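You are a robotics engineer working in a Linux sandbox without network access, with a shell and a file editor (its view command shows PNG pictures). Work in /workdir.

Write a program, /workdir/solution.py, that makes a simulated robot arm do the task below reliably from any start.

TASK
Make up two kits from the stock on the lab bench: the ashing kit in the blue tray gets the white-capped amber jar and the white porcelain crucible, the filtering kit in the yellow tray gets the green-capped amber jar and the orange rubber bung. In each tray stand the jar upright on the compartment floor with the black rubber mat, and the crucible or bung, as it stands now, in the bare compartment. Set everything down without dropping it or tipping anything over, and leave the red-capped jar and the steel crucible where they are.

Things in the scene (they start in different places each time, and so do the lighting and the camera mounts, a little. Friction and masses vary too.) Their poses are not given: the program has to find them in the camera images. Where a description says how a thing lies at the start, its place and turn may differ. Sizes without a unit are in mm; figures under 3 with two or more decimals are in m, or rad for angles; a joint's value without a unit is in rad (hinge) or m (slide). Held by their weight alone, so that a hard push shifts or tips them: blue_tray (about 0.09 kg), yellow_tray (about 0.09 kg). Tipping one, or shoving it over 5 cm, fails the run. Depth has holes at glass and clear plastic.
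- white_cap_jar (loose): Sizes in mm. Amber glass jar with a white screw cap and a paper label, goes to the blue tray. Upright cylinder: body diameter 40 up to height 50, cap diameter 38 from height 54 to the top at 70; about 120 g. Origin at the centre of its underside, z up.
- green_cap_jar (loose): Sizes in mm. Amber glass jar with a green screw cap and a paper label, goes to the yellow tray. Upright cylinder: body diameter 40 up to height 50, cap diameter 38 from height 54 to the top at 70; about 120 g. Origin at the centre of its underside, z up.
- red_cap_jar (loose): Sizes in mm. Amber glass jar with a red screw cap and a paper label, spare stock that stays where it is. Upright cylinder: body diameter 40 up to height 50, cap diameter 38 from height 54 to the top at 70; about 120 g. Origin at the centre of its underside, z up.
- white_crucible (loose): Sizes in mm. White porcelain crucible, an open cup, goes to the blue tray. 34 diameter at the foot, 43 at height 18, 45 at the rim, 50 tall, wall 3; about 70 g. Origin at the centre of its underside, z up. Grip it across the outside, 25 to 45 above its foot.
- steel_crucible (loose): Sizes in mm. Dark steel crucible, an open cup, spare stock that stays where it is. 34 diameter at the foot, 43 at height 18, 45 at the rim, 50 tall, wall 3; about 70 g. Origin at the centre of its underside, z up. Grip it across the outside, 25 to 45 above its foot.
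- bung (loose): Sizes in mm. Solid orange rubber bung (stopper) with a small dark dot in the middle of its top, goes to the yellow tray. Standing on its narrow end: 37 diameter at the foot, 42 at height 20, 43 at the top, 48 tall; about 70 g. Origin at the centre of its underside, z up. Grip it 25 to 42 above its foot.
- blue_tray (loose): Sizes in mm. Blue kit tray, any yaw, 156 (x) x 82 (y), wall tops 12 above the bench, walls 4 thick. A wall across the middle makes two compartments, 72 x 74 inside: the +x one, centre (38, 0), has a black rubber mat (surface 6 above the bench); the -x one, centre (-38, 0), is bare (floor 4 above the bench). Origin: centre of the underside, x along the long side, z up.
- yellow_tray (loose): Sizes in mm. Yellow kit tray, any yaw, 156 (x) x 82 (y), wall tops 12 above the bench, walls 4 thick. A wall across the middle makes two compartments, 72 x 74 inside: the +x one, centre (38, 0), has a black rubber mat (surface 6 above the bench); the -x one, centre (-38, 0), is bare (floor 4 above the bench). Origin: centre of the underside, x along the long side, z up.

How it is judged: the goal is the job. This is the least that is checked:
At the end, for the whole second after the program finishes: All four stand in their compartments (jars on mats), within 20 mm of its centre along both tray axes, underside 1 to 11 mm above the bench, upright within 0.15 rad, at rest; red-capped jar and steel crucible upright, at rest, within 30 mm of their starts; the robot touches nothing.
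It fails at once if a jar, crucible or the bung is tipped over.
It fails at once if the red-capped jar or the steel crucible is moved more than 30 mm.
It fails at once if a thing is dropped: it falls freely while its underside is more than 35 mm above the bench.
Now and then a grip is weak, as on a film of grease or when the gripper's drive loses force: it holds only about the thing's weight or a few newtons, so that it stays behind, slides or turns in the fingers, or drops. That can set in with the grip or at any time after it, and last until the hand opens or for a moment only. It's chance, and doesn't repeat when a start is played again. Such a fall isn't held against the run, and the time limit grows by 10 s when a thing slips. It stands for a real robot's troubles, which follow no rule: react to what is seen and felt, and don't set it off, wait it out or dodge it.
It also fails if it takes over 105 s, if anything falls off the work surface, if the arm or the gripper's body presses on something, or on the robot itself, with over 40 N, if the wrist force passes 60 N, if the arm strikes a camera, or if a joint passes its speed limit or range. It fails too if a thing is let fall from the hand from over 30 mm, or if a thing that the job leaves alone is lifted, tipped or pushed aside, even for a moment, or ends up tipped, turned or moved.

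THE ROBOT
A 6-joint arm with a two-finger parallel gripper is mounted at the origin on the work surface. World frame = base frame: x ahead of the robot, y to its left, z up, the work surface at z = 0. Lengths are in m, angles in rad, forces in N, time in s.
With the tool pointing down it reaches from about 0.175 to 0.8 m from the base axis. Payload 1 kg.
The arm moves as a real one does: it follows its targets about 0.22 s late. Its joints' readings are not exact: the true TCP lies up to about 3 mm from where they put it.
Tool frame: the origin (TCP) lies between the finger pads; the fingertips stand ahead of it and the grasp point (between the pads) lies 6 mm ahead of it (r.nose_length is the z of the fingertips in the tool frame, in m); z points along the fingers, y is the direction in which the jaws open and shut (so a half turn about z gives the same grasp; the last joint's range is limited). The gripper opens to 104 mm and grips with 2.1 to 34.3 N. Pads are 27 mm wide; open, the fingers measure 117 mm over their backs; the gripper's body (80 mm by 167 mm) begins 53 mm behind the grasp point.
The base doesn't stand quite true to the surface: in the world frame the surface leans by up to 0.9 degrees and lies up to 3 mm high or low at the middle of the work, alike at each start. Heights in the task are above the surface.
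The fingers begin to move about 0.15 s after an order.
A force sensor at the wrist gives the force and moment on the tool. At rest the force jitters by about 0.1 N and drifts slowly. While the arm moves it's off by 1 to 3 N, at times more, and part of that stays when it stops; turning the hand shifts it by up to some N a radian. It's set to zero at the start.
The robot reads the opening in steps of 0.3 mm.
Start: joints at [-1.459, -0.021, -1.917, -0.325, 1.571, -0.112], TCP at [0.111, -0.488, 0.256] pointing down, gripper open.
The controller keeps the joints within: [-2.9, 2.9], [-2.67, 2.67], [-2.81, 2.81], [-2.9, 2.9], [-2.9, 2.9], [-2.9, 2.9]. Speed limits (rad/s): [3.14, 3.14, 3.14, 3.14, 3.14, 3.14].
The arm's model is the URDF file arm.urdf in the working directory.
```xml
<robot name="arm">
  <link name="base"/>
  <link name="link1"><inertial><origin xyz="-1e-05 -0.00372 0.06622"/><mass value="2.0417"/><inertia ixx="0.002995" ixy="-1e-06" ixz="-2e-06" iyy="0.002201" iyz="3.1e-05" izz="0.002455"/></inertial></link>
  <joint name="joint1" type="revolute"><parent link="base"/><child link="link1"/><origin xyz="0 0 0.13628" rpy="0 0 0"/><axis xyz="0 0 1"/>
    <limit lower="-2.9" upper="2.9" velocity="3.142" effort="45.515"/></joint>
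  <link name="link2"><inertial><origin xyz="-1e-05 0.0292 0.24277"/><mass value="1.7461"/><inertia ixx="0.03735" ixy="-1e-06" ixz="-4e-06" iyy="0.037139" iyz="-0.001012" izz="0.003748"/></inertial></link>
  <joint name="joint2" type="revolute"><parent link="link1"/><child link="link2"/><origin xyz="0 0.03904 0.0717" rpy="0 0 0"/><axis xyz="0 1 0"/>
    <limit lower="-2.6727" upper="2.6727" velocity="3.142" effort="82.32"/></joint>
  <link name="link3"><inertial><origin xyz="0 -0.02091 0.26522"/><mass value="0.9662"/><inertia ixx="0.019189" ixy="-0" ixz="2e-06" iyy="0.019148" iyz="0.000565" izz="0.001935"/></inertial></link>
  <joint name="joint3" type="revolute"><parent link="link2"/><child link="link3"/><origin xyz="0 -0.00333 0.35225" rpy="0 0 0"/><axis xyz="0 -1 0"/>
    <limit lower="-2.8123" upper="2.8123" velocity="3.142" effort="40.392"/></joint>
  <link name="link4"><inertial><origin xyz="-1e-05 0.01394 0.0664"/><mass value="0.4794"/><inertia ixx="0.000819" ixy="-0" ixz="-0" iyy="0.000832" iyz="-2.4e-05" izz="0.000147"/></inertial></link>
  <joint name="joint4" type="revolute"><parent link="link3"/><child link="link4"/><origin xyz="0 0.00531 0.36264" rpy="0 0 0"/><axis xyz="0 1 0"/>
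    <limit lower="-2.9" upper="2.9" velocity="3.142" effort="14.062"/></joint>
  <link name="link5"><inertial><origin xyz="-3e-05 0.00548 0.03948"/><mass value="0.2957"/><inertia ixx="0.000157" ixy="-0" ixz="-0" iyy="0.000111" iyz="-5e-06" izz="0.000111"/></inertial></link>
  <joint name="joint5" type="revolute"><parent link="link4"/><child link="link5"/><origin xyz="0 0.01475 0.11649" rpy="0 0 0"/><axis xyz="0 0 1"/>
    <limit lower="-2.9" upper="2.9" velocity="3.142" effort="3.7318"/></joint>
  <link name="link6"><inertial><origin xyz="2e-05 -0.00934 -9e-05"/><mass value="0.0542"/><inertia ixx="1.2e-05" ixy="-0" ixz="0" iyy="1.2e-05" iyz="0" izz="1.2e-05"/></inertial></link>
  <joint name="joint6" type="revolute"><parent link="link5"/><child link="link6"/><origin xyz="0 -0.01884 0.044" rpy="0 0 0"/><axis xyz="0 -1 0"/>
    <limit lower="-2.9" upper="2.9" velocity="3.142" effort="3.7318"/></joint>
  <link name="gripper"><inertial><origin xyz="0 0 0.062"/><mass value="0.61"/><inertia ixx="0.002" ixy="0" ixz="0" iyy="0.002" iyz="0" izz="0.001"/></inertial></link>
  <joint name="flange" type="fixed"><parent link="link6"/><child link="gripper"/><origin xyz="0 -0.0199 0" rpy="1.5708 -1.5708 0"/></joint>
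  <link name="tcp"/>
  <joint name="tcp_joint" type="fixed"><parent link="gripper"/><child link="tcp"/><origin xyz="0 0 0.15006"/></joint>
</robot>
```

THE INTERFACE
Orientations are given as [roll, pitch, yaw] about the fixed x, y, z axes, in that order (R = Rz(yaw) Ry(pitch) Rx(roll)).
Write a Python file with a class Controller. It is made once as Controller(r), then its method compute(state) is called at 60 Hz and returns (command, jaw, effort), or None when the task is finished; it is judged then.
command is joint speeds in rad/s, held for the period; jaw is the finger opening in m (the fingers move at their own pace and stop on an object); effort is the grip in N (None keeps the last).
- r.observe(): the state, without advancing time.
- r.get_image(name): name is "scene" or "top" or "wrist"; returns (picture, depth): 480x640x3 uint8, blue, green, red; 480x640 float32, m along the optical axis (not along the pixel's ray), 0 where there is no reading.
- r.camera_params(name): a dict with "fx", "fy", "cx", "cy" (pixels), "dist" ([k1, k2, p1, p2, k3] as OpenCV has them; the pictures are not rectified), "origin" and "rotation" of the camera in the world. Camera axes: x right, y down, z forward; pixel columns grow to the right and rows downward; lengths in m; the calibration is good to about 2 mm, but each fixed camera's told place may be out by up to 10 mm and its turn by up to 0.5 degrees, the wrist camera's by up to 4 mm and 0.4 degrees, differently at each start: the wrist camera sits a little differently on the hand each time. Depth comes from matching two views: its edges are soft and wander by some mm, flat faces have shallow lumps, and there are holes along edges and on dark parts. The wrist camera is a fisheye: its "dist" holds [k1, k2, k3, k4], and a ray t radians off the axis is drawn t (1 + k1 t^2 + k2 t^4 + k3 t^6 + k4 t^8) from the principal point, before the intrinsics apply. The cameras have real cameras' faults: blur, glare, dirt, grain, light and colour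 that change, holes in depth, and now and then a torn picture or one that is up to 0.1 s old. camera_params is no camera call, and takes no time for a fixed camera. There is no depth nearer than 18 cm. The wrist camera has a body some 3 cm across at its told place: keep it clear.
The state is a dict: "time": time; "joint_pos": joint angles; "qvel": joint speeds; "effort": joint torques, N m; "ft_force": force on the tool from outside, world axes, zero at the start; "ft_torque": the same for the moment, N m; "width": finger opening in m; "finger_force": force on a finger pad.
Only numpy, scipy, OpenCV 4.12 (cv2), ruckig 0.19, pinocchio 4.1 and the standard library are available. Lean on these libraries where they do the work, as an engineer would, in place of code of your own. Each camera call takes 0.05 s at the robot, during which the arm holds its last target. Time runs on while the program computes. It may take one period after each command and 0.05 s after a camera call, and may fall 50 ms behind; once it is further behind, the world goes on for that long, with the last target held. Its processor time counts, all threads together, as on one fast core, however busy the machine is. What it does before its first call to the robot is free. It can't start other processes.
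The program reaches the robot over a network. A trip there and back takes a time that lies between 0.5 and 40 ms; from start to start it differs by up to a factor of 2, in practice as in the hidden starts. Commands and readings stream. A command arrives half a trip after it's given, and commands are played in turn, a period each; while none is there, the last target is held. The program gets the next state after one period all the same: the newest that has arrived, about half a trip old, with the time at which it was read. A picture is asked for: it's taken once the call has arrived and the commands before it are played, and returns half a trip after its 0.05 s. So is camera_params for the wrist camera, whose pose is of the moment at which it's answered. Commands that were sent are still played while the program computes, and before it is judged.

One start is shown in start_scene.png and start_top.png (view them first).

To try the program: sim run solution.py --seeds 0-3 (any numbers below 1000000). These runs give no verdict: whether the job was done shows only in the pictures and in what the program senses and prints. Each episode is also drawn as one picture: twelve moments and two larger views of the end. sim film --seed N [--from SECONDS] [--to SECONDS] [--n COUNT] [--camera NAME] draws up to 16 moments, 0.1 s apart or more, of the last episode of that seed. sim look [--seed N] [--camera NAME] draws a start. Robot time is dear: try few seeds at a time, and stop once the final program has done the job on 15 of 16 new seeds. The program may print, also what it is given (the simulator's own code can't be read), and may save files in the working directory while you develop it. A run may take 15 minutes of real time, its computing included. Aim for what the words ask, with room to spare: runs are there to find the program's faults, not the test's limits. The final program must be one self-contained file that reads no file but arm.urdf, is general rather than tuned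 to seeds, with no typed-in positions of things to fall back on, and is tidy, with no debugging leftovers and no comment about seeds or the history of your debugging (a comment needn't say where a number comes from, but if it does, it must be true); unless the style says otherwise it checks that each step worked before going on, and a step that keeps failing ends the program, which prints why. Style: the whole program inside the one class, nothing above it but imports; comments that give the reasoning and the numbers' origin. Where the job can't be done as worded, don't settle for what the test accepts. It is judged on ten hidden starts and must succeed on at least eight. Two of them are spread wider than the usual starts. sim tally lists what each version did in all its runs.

View /workdir/start_scene.png

View /workdir/start_top.png

```bash
cd /workdir; ls -la; cat arm.urdf | head -50; sim --help; nproc; python3 -c "import cv2,pinocchio,ruckig,scipy;print(cv2.__version__,scipy.__version__)"
```

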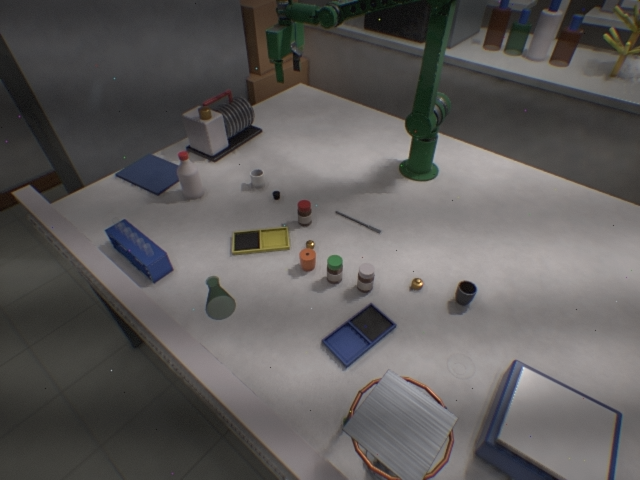

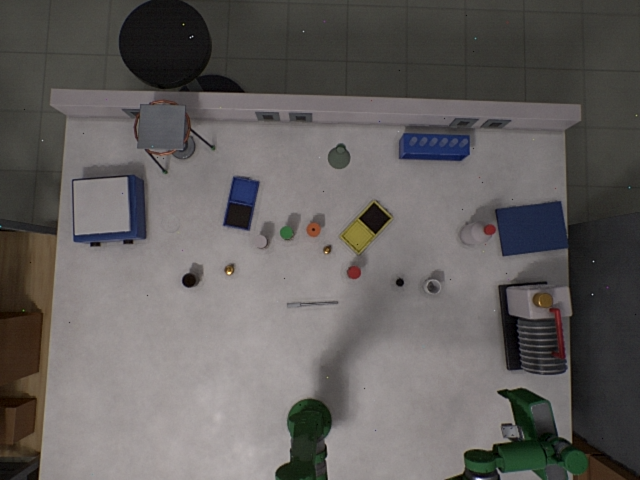

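```text
total 732
drwxr-xr-x  3 agent agent   4096 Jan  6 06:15 .
drwxr-xr-x 23 root  root    4096 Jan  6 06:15 ..
-rw-r--r--  1 agent agent   3043 Jan  1  1970 arm.urdf
drwxr-xr-x  2 agent agent   4096 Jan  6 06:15 pics
-rw-r--r--  1 agent agent 372048 Jan  1  1970 start_scene.png
-rw-r--r--  1 agent agent 356355 Jan  1  1970 start_top.png
<robot name="arm">
  <link name="base"/>
  <link name="link1"><inertial><origin xyz="-1e-05 -0.00372 0.06622"/><mass value="2.0417"/><inertia ixx="0.002995" ixy="-1e-06" ixz="-2e-06" iyy="0.002201" iyz="3.1e-05" izz="0.002455"/></inertial></link>
  <joint name="joint1" type="revolute"><parent link="base"/><child link="link1"/><origin xyz="0 0 0.13628" rpy="0 0 0"/><axis xyz="0 0 1"/>
    <limit lower="-2.9" upper="2.9" velocity="3.142" effort="45.515"/></joint>
  <link name="link2"><inertial><origin xyz="-1e-05 0.0292 0.24277"/><mass value="1.7461"/><inertia ixx="0.03735" ixy="-1e-06" ixz="-4e-06" iyy="0.037139" iyz="-0.001012" izz="0.003748"/></inertial></link>
  <joint name="joint2" type="revolute"><parent link="link1"/><child link="link2"/><origin xyz="0 0.03904 0.0717" rpy="0 0 0"/><axis xyz="0 1 0"/>
    <limit lower="-2.6727" upper="2.6727" velocity="3.142" effort="82.32"/></joint>
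  <link name="link3"><inertial><origin xyz="0 -0.02091 0.26522"/><mass value="0.9662"/><inertia ixx="0.019189" ixy="-0" ixz="2e-06" iyy="0.019148" iyz="0.000565" izz="0.001935"/></inertial></link>
  <joint name="joint3" type="revolute"><parent link="link2"/><child link="link3"/><origin xyz="0 -0.00333 0.35225" rpy="0 0 0"/><axis xyz="0 -1 0"/>
    <limit lower="-2.8123" upper="2.8123" velocity="3.142" effort="40.392"/></joint>
  <link name="link4"><inertial><origin xyz="-1e-05 0.01394 0.0664"/><mass value="0.4794"/><inertia ixx="0.000819" ixy="-0" ixz="-0" iyy="0.000832" iyz="-2.4e-05" izz="0.000147"/></inertial></link>
  <joint name="joint4" type="revolute"><parent link="link3"/><child link="link4"/><origin xyz="0 0.00531 0.36264" rpy="0 0 0"/><axis xyz="0 1 0"/>
    <limit lower="-2.9" upper="2.9" velocity="3.142" effort="14.062"/></joint>
  <link name="link5"><inertial><origin xyz="-3e-05 0.00548 0.03948"/><mass value="0.2957"/><inertia ixx="0.000157" ixy="-0" ixz="-0" iyy="0.000111" iyz="-5e-06" izz="0.000111"/></inertial></link>
  <joint name="joint5" type="revolute"><parent link="link4"/><child link="link5"/><origin xyz="0 0.01475 0.11649" rpy="0 0 0"/><axis xyz="0 0 1"/>
    <limit lower="-2.9" upper="2.9" velocity="3.142" effort="3.7318"/></joint>
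  <link name="link6"><inertial><origin xyz="2e-05 -0.00934 -9e-05"/><mass value="0.0542"/><inertia ixx="1.2e-05" ixy="-0" ixz="0" iyy="1.2e-05" iyz="0" izz="1.2e-05"/></inertial></link>
  <joint name="joint6" type="revolute"><parent link="link5"/><child link="link6"/><origin xyz="0 -0.01884 0.044" rpy="0 0 0"/><axis xyz="0 -1 0"/>
    <limit lower="-2.9" upper="2.9" velocity="3.142" effort="3.7318"/></joint>
  <link name="gripper"><inertial><origin xyz="0 0 0.062"/><mass value="0.61"/><inertia ixx="0.002" ixy="0" ixz="0" iyy="0.002" iyz="0" izz="0.001"/></inertial></link>
  <joint name="flange" type="fixed"><parent link="link6"/><child link="gripper"/><origin xyz="0 -0.0199 0" rpy="1.5708 -1.5708 0"/></joint>
  <link name="tcp"/>
  <joint name="tcp_joint" type="fixed"><parent link="gripper"/><child link="tcp"/><origin xyz="0 0 0.15006"/></joint>
</robot>usage: sim [-h] {run,look,film,tally} ...

positional arguments:
  {run,look,film,tally}

options:
  -h, --help            show this help message and exit
4
4.12.0 1.16.1
```

```bash
cd /workdir; sim run --help; sim look --help; sim film --help; for s in 1 2 3 4 5 6; do sim look --seed $s --camera top; done; sim look --seed 1 --camera wrist; ls pics
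```

```text
usage: sim run [-h] [--seeds SEEDS] [--film] program

positional arguments:
  program

options:
  -h, --help     show this help message and exit
  --seeds SEEDS
  --film
usage: sim look [-h] [--seed SEED] [--camera CAMERA]

options:
  -h, --help       show this help message and exit
  --seed SEED
  --camera CAMERA
usage: sim film [-h] [--seed SEED] [--from START] [--to STOP] [--n N]
                [--camera CAMERA]

options:
  -h, --help       show this help message and exit
  --seed SEED
  --from START
  --to STOP
  --n N
  --camera CAMERA
picture: /workdir/pics/look_1.png
picture: /workdir/pics/look_2.png
picture: /workdir/pics/look_3.png
picture: /workdir/pics/look_4.png
picture: /workdir/pics/look_5.png
picture: /workdir/pics/look_6.png
picture: /workdir/pics/look_7.png
look_1.png
look_2.png
look_3.png
look_4.png
look_5.png
look_6.png
look_7.png
```

```bash
cd /workdir; python3 -c "
import cv2,numpy as np
I=[cv2.imread(f'pics/look_{i}.png') for i in range(1,8)]
print([i.shape for i in I])
cv2.imwrite('m.png',np.vstack([np.hstack(I[0:3]),np.hstack(I[3:6])]))"
```

View /workdir/m.png

View /workdir/pics/look_7.png

```text
[(480, 640, 3), (480, 640, 3), (480, 640, 3), (480, 640, 3), (480, 640, 3), (480, 640, 3), (480, 640, 3)]
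```

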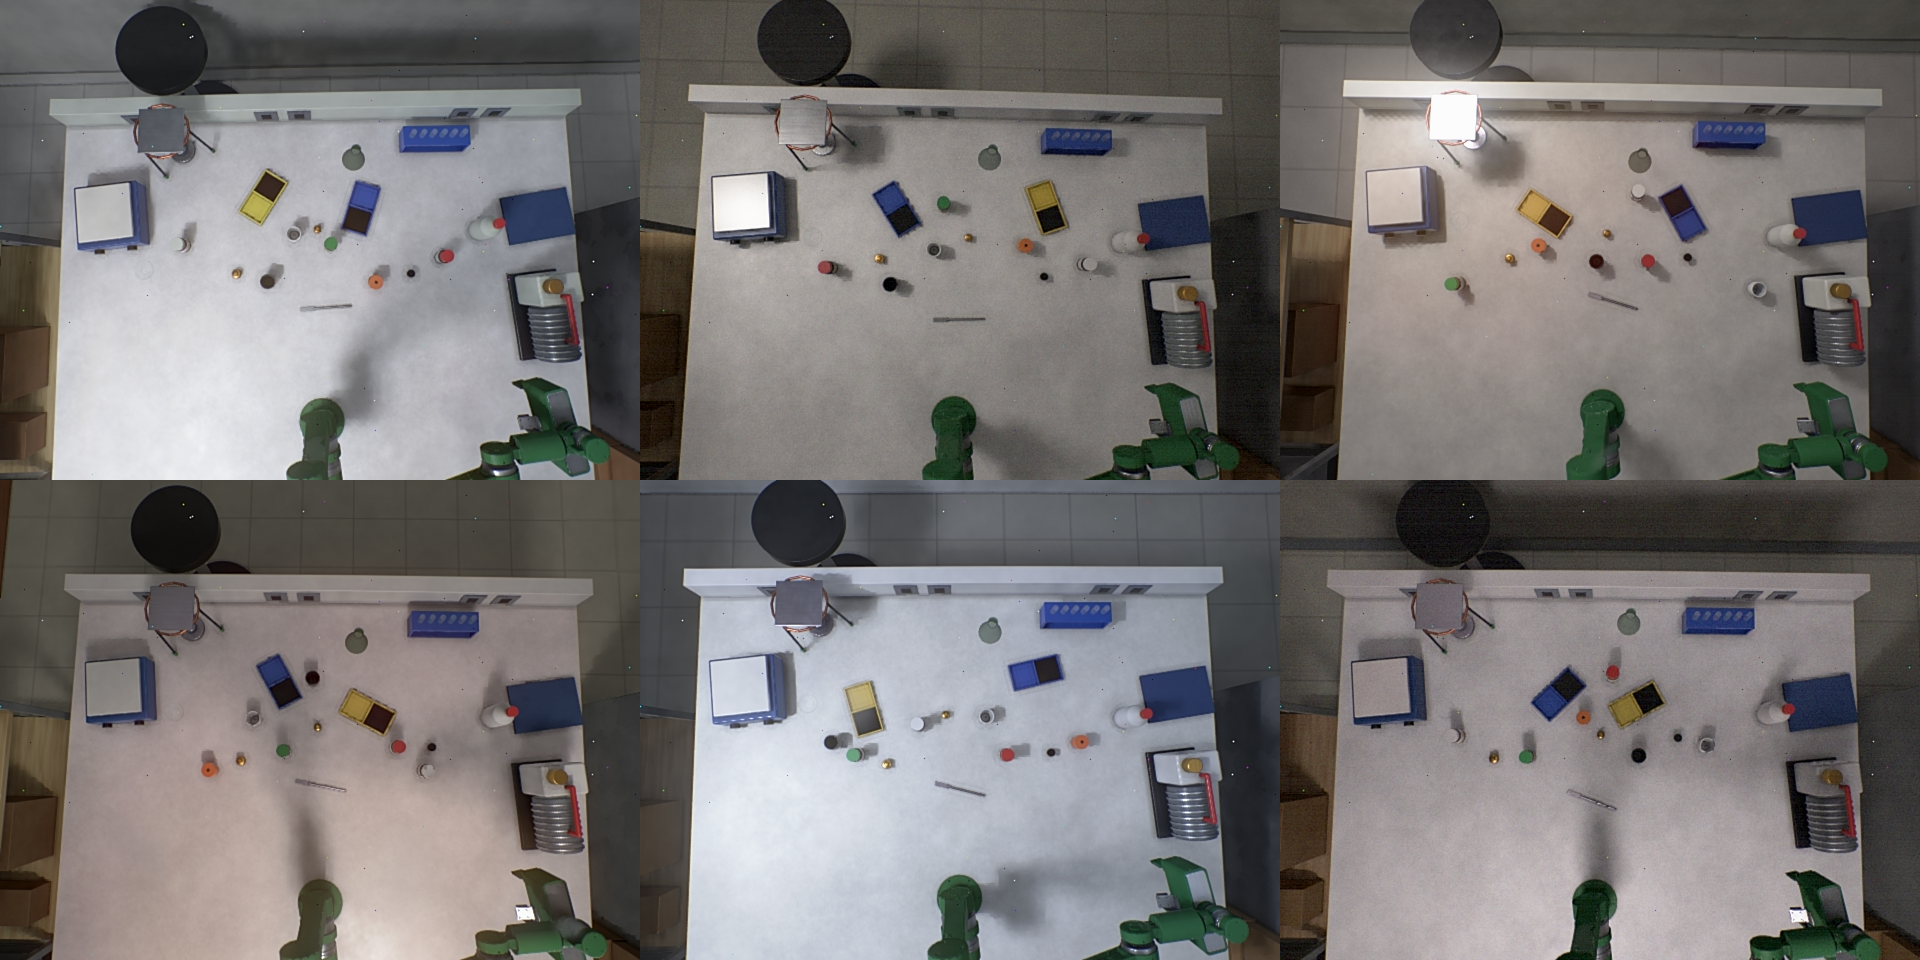

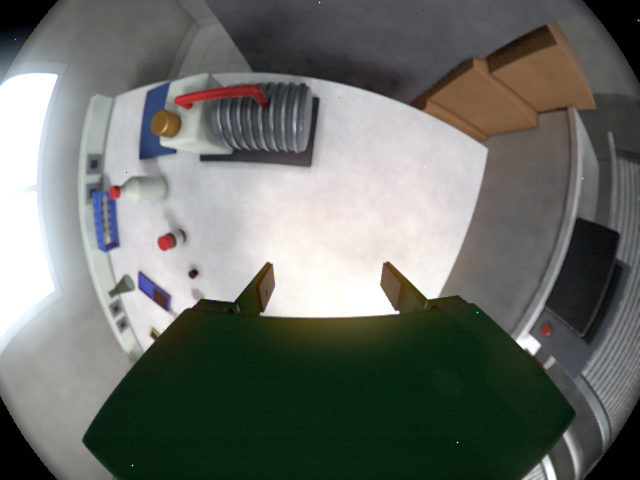

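```bash
cd /workdir; mkdir -p d; cat > grab.py <<'E'
import numpy as np, pickle, time, os
class Controller:
    def __init__(s,r):
        s.r=r
        print([a for a in dir(r) if not a.startswith('_')], r.nose_length)
        D={'st':r.observe()}
        for n in ['top','scene','wrist']:
            D[n]=[r.get_image(n) for i in range(4 if n!='wrist' else 1)]
            D[n+'_p']=r.camera_params(n)
        print(D['st'],D['top_p'],D['scene_p'],D['wrist_p'],r.observe()['time'])
        pickle.dump(D,open(f'/workdir/d/g_{time.time():.3f}.pk','wb'))
    def compute(s,st): return None
E
sim run grab.py --seeds 1-2; ls d
```

```text
seed 1: ran (1.8 s)
  peaks (forces smoothed over 0.04 s; joint_speed as a share of its limit): {'wrist_N': 0.01, 'joint_speed': 0.0}
  printed:
    ['Unreachable', 'camera_params', 'get_image', 'nose_length', 'observe'] 0.017
    {'time': 0.0, 'joint_pos': array([-1.46091788, -0.02055482, -1.92028011, -0.32023887,  1.56907711,
           -0.11199656]), 'qvel': array([-6.23958174e-04,  1.96229840e-04, -2.73889663e-03,  3.76761318e-06,
            3.86746167e-03,  2.03615153e-03]), 'effort': array([ 1.06006101e-01, -1.05180298e+01,  9.12605692e+00, -1.81432102e+00,
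            3.25526383e-02,  9.18355338e-03]), 'ft_force': array([0., 0., 0.]), 'ft_torque': array([0.0056957 , 0.00379691, 0.0021462 ]), 'finger_force': 0.0, 'width': 0.103846} {'fx': 392.82, 'fy': 392.22, 'cx': 321.86, 'cy': 243.25, 'dist': array([-0.05363,  0.0599 ,  0.00045,  0.00134, -0.0205 ]), 'origin': array([ 0.42768357, -0.00683509,  1.19269133]), 'rotation': array([-3.06395659,  0.00862381, -1.59085752])} {'fx': 391.46, 'fy': 391.02, 'cx': 321.97, 'cy': 241.88, 'dist': array([-0.05175,  0.06278,  0.00049,  0.00097, -0.02126]), 'origin': array([1.08257649, 0.45153218, 0.75089727]), 'rotation': array([-2.36429085, -0.01659897,  2.25209219])} {'fx': 172.96666666666664, 'fy': 172.96666666666664, 'cx': 319.5, 'cy': 239.5, 'dist': array([ 0.1158, -0.0274,  0.    ,  0.    ]), 'origin': array([ 0.13860956, -0.55866539,  0.38377994]), 'rotation': array([ 2.84164281e+00, -1.66754049e-03, -2.92096247e+00])} 0.5
seed 2: ran (2.02 s, 0.2 s of it while the program computed)
  peaks (forces smoothed over 0.04 s; joint_speed as a share of its limit): {'wrist_N': 0.01, 'joint_speed': 0.0}
  printed:
    ['Unreachable', 'camera_params', 'get_image', 'nose_length', 'observe'] 0.017
    {'time': 0.0, 'joint_pos': array([-1.46089792, -0.02055431, -1.92027057, -0.32022549,  1.56906097,
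           -0.11198466]), 'qvel': array([-0.00099178, -0.00164534,  0.00165554,  0.00119074,  0.00243825,
           -0.00270633]), 'effort': array([ 1.03938802e-01, -1.05265746e+01,  9.12088032e+00, -1.81595386e+00,
            2.27202812e-02, -6.82630939e-03]), 'ft_force': array([0., 0., 0.]), 'ft_torque': array([-8.74354031e-05,  8.27460261e-04,  6.23982365e-04]), 'finger_force': 0.0, 'width': 0.103846} {'fx': 392.82, 'fy': 392.22, 'cx': 321.86, 'cy': 243.25, 'dist': array([-0.05363,  0.0599 ,  0.00045,  0.00134, -0.0205 ]), 'origin': array([0.44272276, 0.00817139, 1.20236612]), 'rotation': array([-3.06696227, -0.02104049, -1.55661719])} {'fx': 391.46, 'fy': 391.02, 'cx': 321.97, 'cy': 241.88, 'dist': array([-0.05175,  0.06278,  0.00049,  0.00097, -0.02126]), 'origin': array([1.09633374, 0.48106884, 0.7748706 ]), 'rotation': array([-2.35775535,  0.00504996,  2.27788445])} {'fx': 172.96666666666664, 'fy': 172.96666666666664, 'cx': 319.5, 'cy': 239.5, 'dist': array([ 0.1158, -0.0274,  0.    ,  0.    ]), 'origin': array([ 0.13860057, -0.55866183,  0.38378887]), 'rotation': array([ 2.84164299e+00, -1.66731044e-03, -2.92096290e+00])} 0.7167
2 run
g_1799216376.526.pk
g_1799216377.713.pk
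```

```bash
cd /workdir; cat > u.py <<'E'
import numpy as np, cv2, pickle, glob
from scipy.spatial.transform import Rotation as Ro
def RR(p): return Ro.from_euler('xyz',p['rotation']).as_matrix()
def KK(p): return np.array([[p['fx'],0,p['cx']],[0,p['fy'],p['cy']],[0,0,1]])
def cloud(p,d):
    g=np.stack(np.meshgrid(np.arange(640.),np.arange(480.)),-1).reshape(-1,1,2)
    if len(p['dist'])==5: n=cv2.undistortPoints(g,KK(p),p['dist'])
    else: n=cv2.fisheye.undistortPoints(g,KK(p),p['dist'])
    n=np.c_[n.reshape(-1,2),np.ones(len(g))].reshape(480,640,3)
    return (n*d[...,None])@RR(p).T+p['origin']
def hm(z,valid,lo=-.02,hi=.09):
    c=cv2.applyColorMap((np.clip((z-lo)/(hi-lo),0,1)*255).astype(np.uint8),cv2.COLORMAP_TURBO); c[~valid]=0; return c
E
python3 -c "
from u import *
D=pickle.load(open(sorted(glob.glob('d/g_*'))[1],'rb'))
o=[]
for n,sl in (('top',np.s_[150:330,140:500]),('scene',np.s_[160:340,170:530])):
  im,d=D[n][0]; P=cloud(D[n+'_p'],d)
  ds=np.array([x[1] for x in D[n]]); dm=np.nanmedian(np.where(ds>0,ds,np.nan),0); dm=np.nan_to_num(dm); Pm=cloud(D[n+'_p'],dm)
  o.append(np.vstack([cv2.resize(x[sl],None,fx=2.6,fy=2.6,interpolation=0) for x in (im,hm(P[...,2],d>0),hm(Pm[...,2],dm>0))]))
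cv2.imwrite('m.png',np.hstack(o))
im,d=D['wrist'][0];P=cloud(D['wrist_p'],d)
cv2.imwrite('m2.png',np.hstack([im,hm(P[...,2],d>0)]))
import pinocchio as pin
m=pin.buildModelFromUrdf('arm.urdf');da=m.createData();pin.framesForwardKinematics(m,da,D['st']['joint_pos']);T=da.oMf[m.getFrameId('tcp')]
print(T);p=D['wrist_p'];print(T.inverse()*pin.SE3(RR(p),p['origin']))
" 2>/dev/null
```

View /workdir/m.png

View /workdir/m2.png

```text
  R =
   0.220059   -0.975483 -0.00267487
  -0.975447   -0.220074  0.00845235
-0.00883379 0.000749177   -0.999961
  p =  0.109377 -0.485736  0.252827

  R =
 -0.00126854    -0.957923    -0.287023
    0.999999  -0.00147549  0.000504701
-0.000906963    -0.287022     0.957924
  p =  0.076409  -0.01236 -0.131651
```

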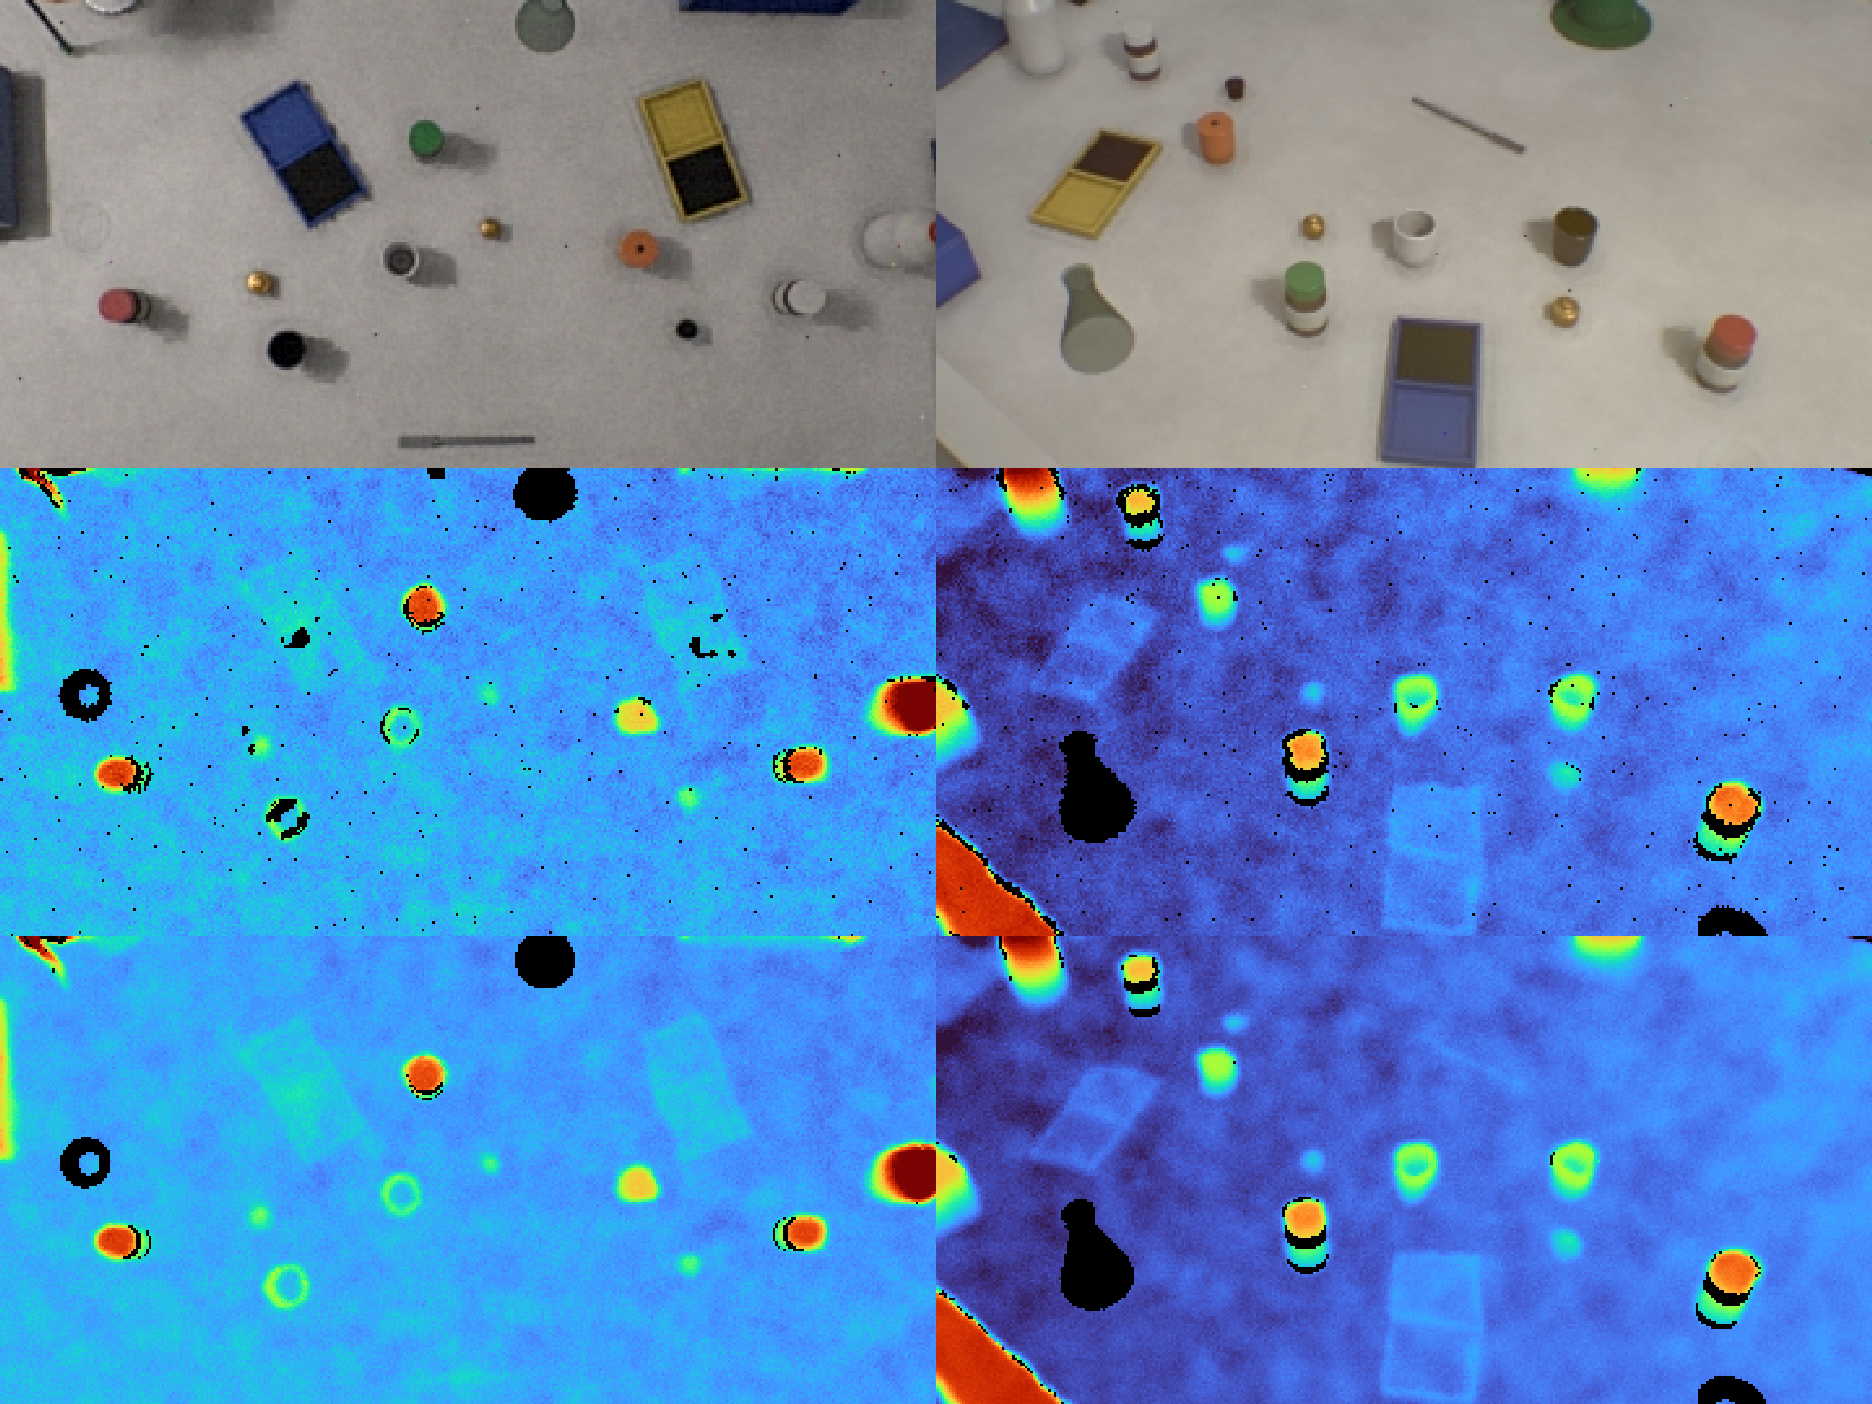

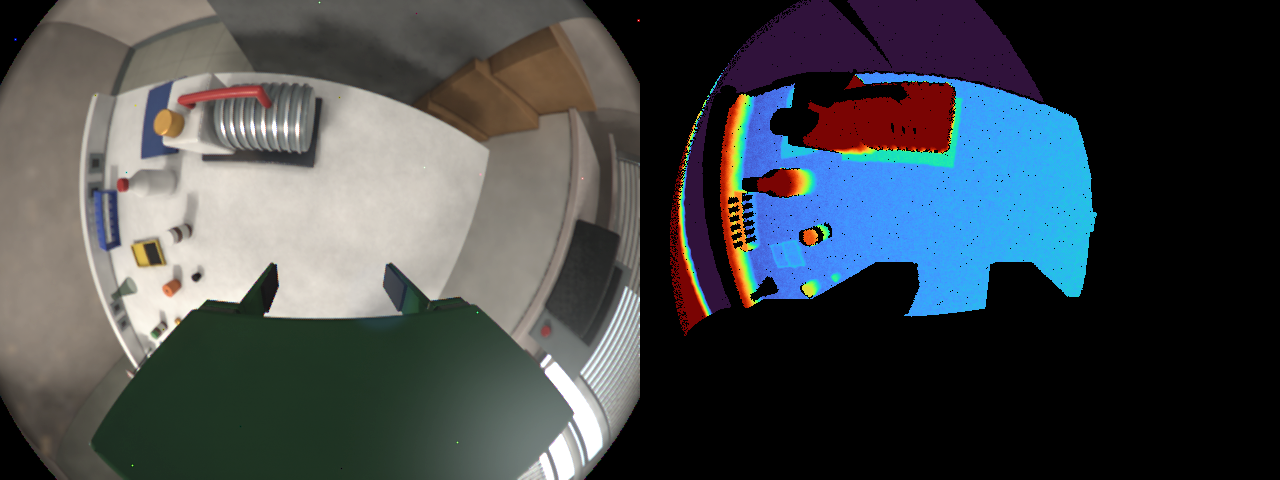

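```bash
cd /workdir; sed -i '/print(/d; s/range(4 if/range(5 if/' grab.py; sim run grab.py --seeds 3-14 | grep -v peaks; ls d | wc -l
cat > v1.py <<'E'
from u import *
import warnings; warnings.simplefilter('ignore')
o=[]
for f in sorted(glob.glob('d/g_*')):
  D=pickle.load(open(f,'rb'));n='top';sl=np.s_[150:330,130:510]
  im=np.median([x[0] for x in D[n]],0).astype(np.uint8)
  ds=np.array([x[1] for x in D[n]]); dm=np.nan_to_num(np.nanmedian(np.where(ds>0,ds,np.nan),0)); P=cloud(D[n+'_p'],dm)
  m=(dm>0)&(abs(P[...,2])<.025)&(P[...,0]>.2)&(P[...,0]<.75)&(abs(P[...,1])<.5)
  for t in (.01,.006,.004):
    c=np.linalg.lstsq(np.c_[P[m][:,:2],np.ones(m.sum())],P[m][:,2],rcond=None)[0]; h=P[...,2]-P[...,:2]@c[:2]-c[2]; m&=abs(h)<t
  print(c.round(4),h[m].std(),[int(x[0][200:300,200:400].mean()) for x in D[n]])
  o.append(cv2.resize(np.vstack([im[sl],hm(h,dm>0,-.01,.08)[sl]]),None,fx=1.3,fy=1.3))
o+= [o[0]*0]*2
cv2.imwrite('m.png',np.vstack([np.hstack(o[i:i+4]) for i in range(0,16,4)]))
E
python3 v1.py
```

View /workdir/m.png

```text
seed 3: ran (1.95 s, 0.05 s of it while the program computed)
seed 4: ran (3.42 s, 1.5 s of it while the program computed)
seed 5: ran (2.35 s, 0.41 s of it while the program computed)
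seed 6: ran (2.11 s, 0.21 s of it while the program computed)
seed 7: ran (2.11 s, 0.17 s of it while the program computed)
seed 8: ran (2.49 s, 0.59 s of it while the program computed)
seed 9: ran (1.92 s)
seed 10: ran (1.97 s, 0.06 s of it while the program computed)
seed 11: ran (1.93 s)
seed 12: ran (1.92 s)
seed 13: ran (1.92 s)
seed 14: ran (1.94 s)
12 run
14
[-0.0113  0.0113  0.0087] 0.0018267940001784392 [176, 176, 176, 176]
[-0.0054  0.0053  0.0067] 0.0018227469570650915 [134, 133, 129, 134]
[-0.0085 -0.0029  0.0111] 0.0017618438982653583 [124, 125, 131, 124, 126]
[-0.0123  0.0037  0.0034] 0.0018194890313931458 [129, 121, 128, 119, 123]
[-0.0107 -0.0016  0.0176] 0.0017842777863339744 [143, 143, 142, 143, 142]
[-0.0105  0.0041  0.0007] 0.0018025157510142106 [179, 179, 179, 179, 179]
[-0.0033  0.0025  0.0013] 0.0017832728243177343 [147, 148, 148, 148, 149]
[-0.0101  0.0037  0.0092] 0.001815754597642798 [111, 117, 112, 109, 120]
[-0.0076  0.0036  0.0061] 0.0018321234352314834 [212, 212, 212, 212, 212]
[-0.0123  0.0106  0.0029] 0.0018127630885631093 [157, 157, 157, 157, 157]
[-0.0052  0.0088  0.0027] 0.001800835878359887 [155, 155, 155, 155, 155]
[-0.0151  0.0025  0.0096] 0.0018230119713338075 [209, 194, 226, 201, 221]
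[-0.0099  0.0028  0.0087] 0.0018090879444144004 [174, 151, 166, 142, 172]
[-0.0037  0.0048  0.0038] 0.0018113799931499912 [137, 137, 137, 137, 137]
```

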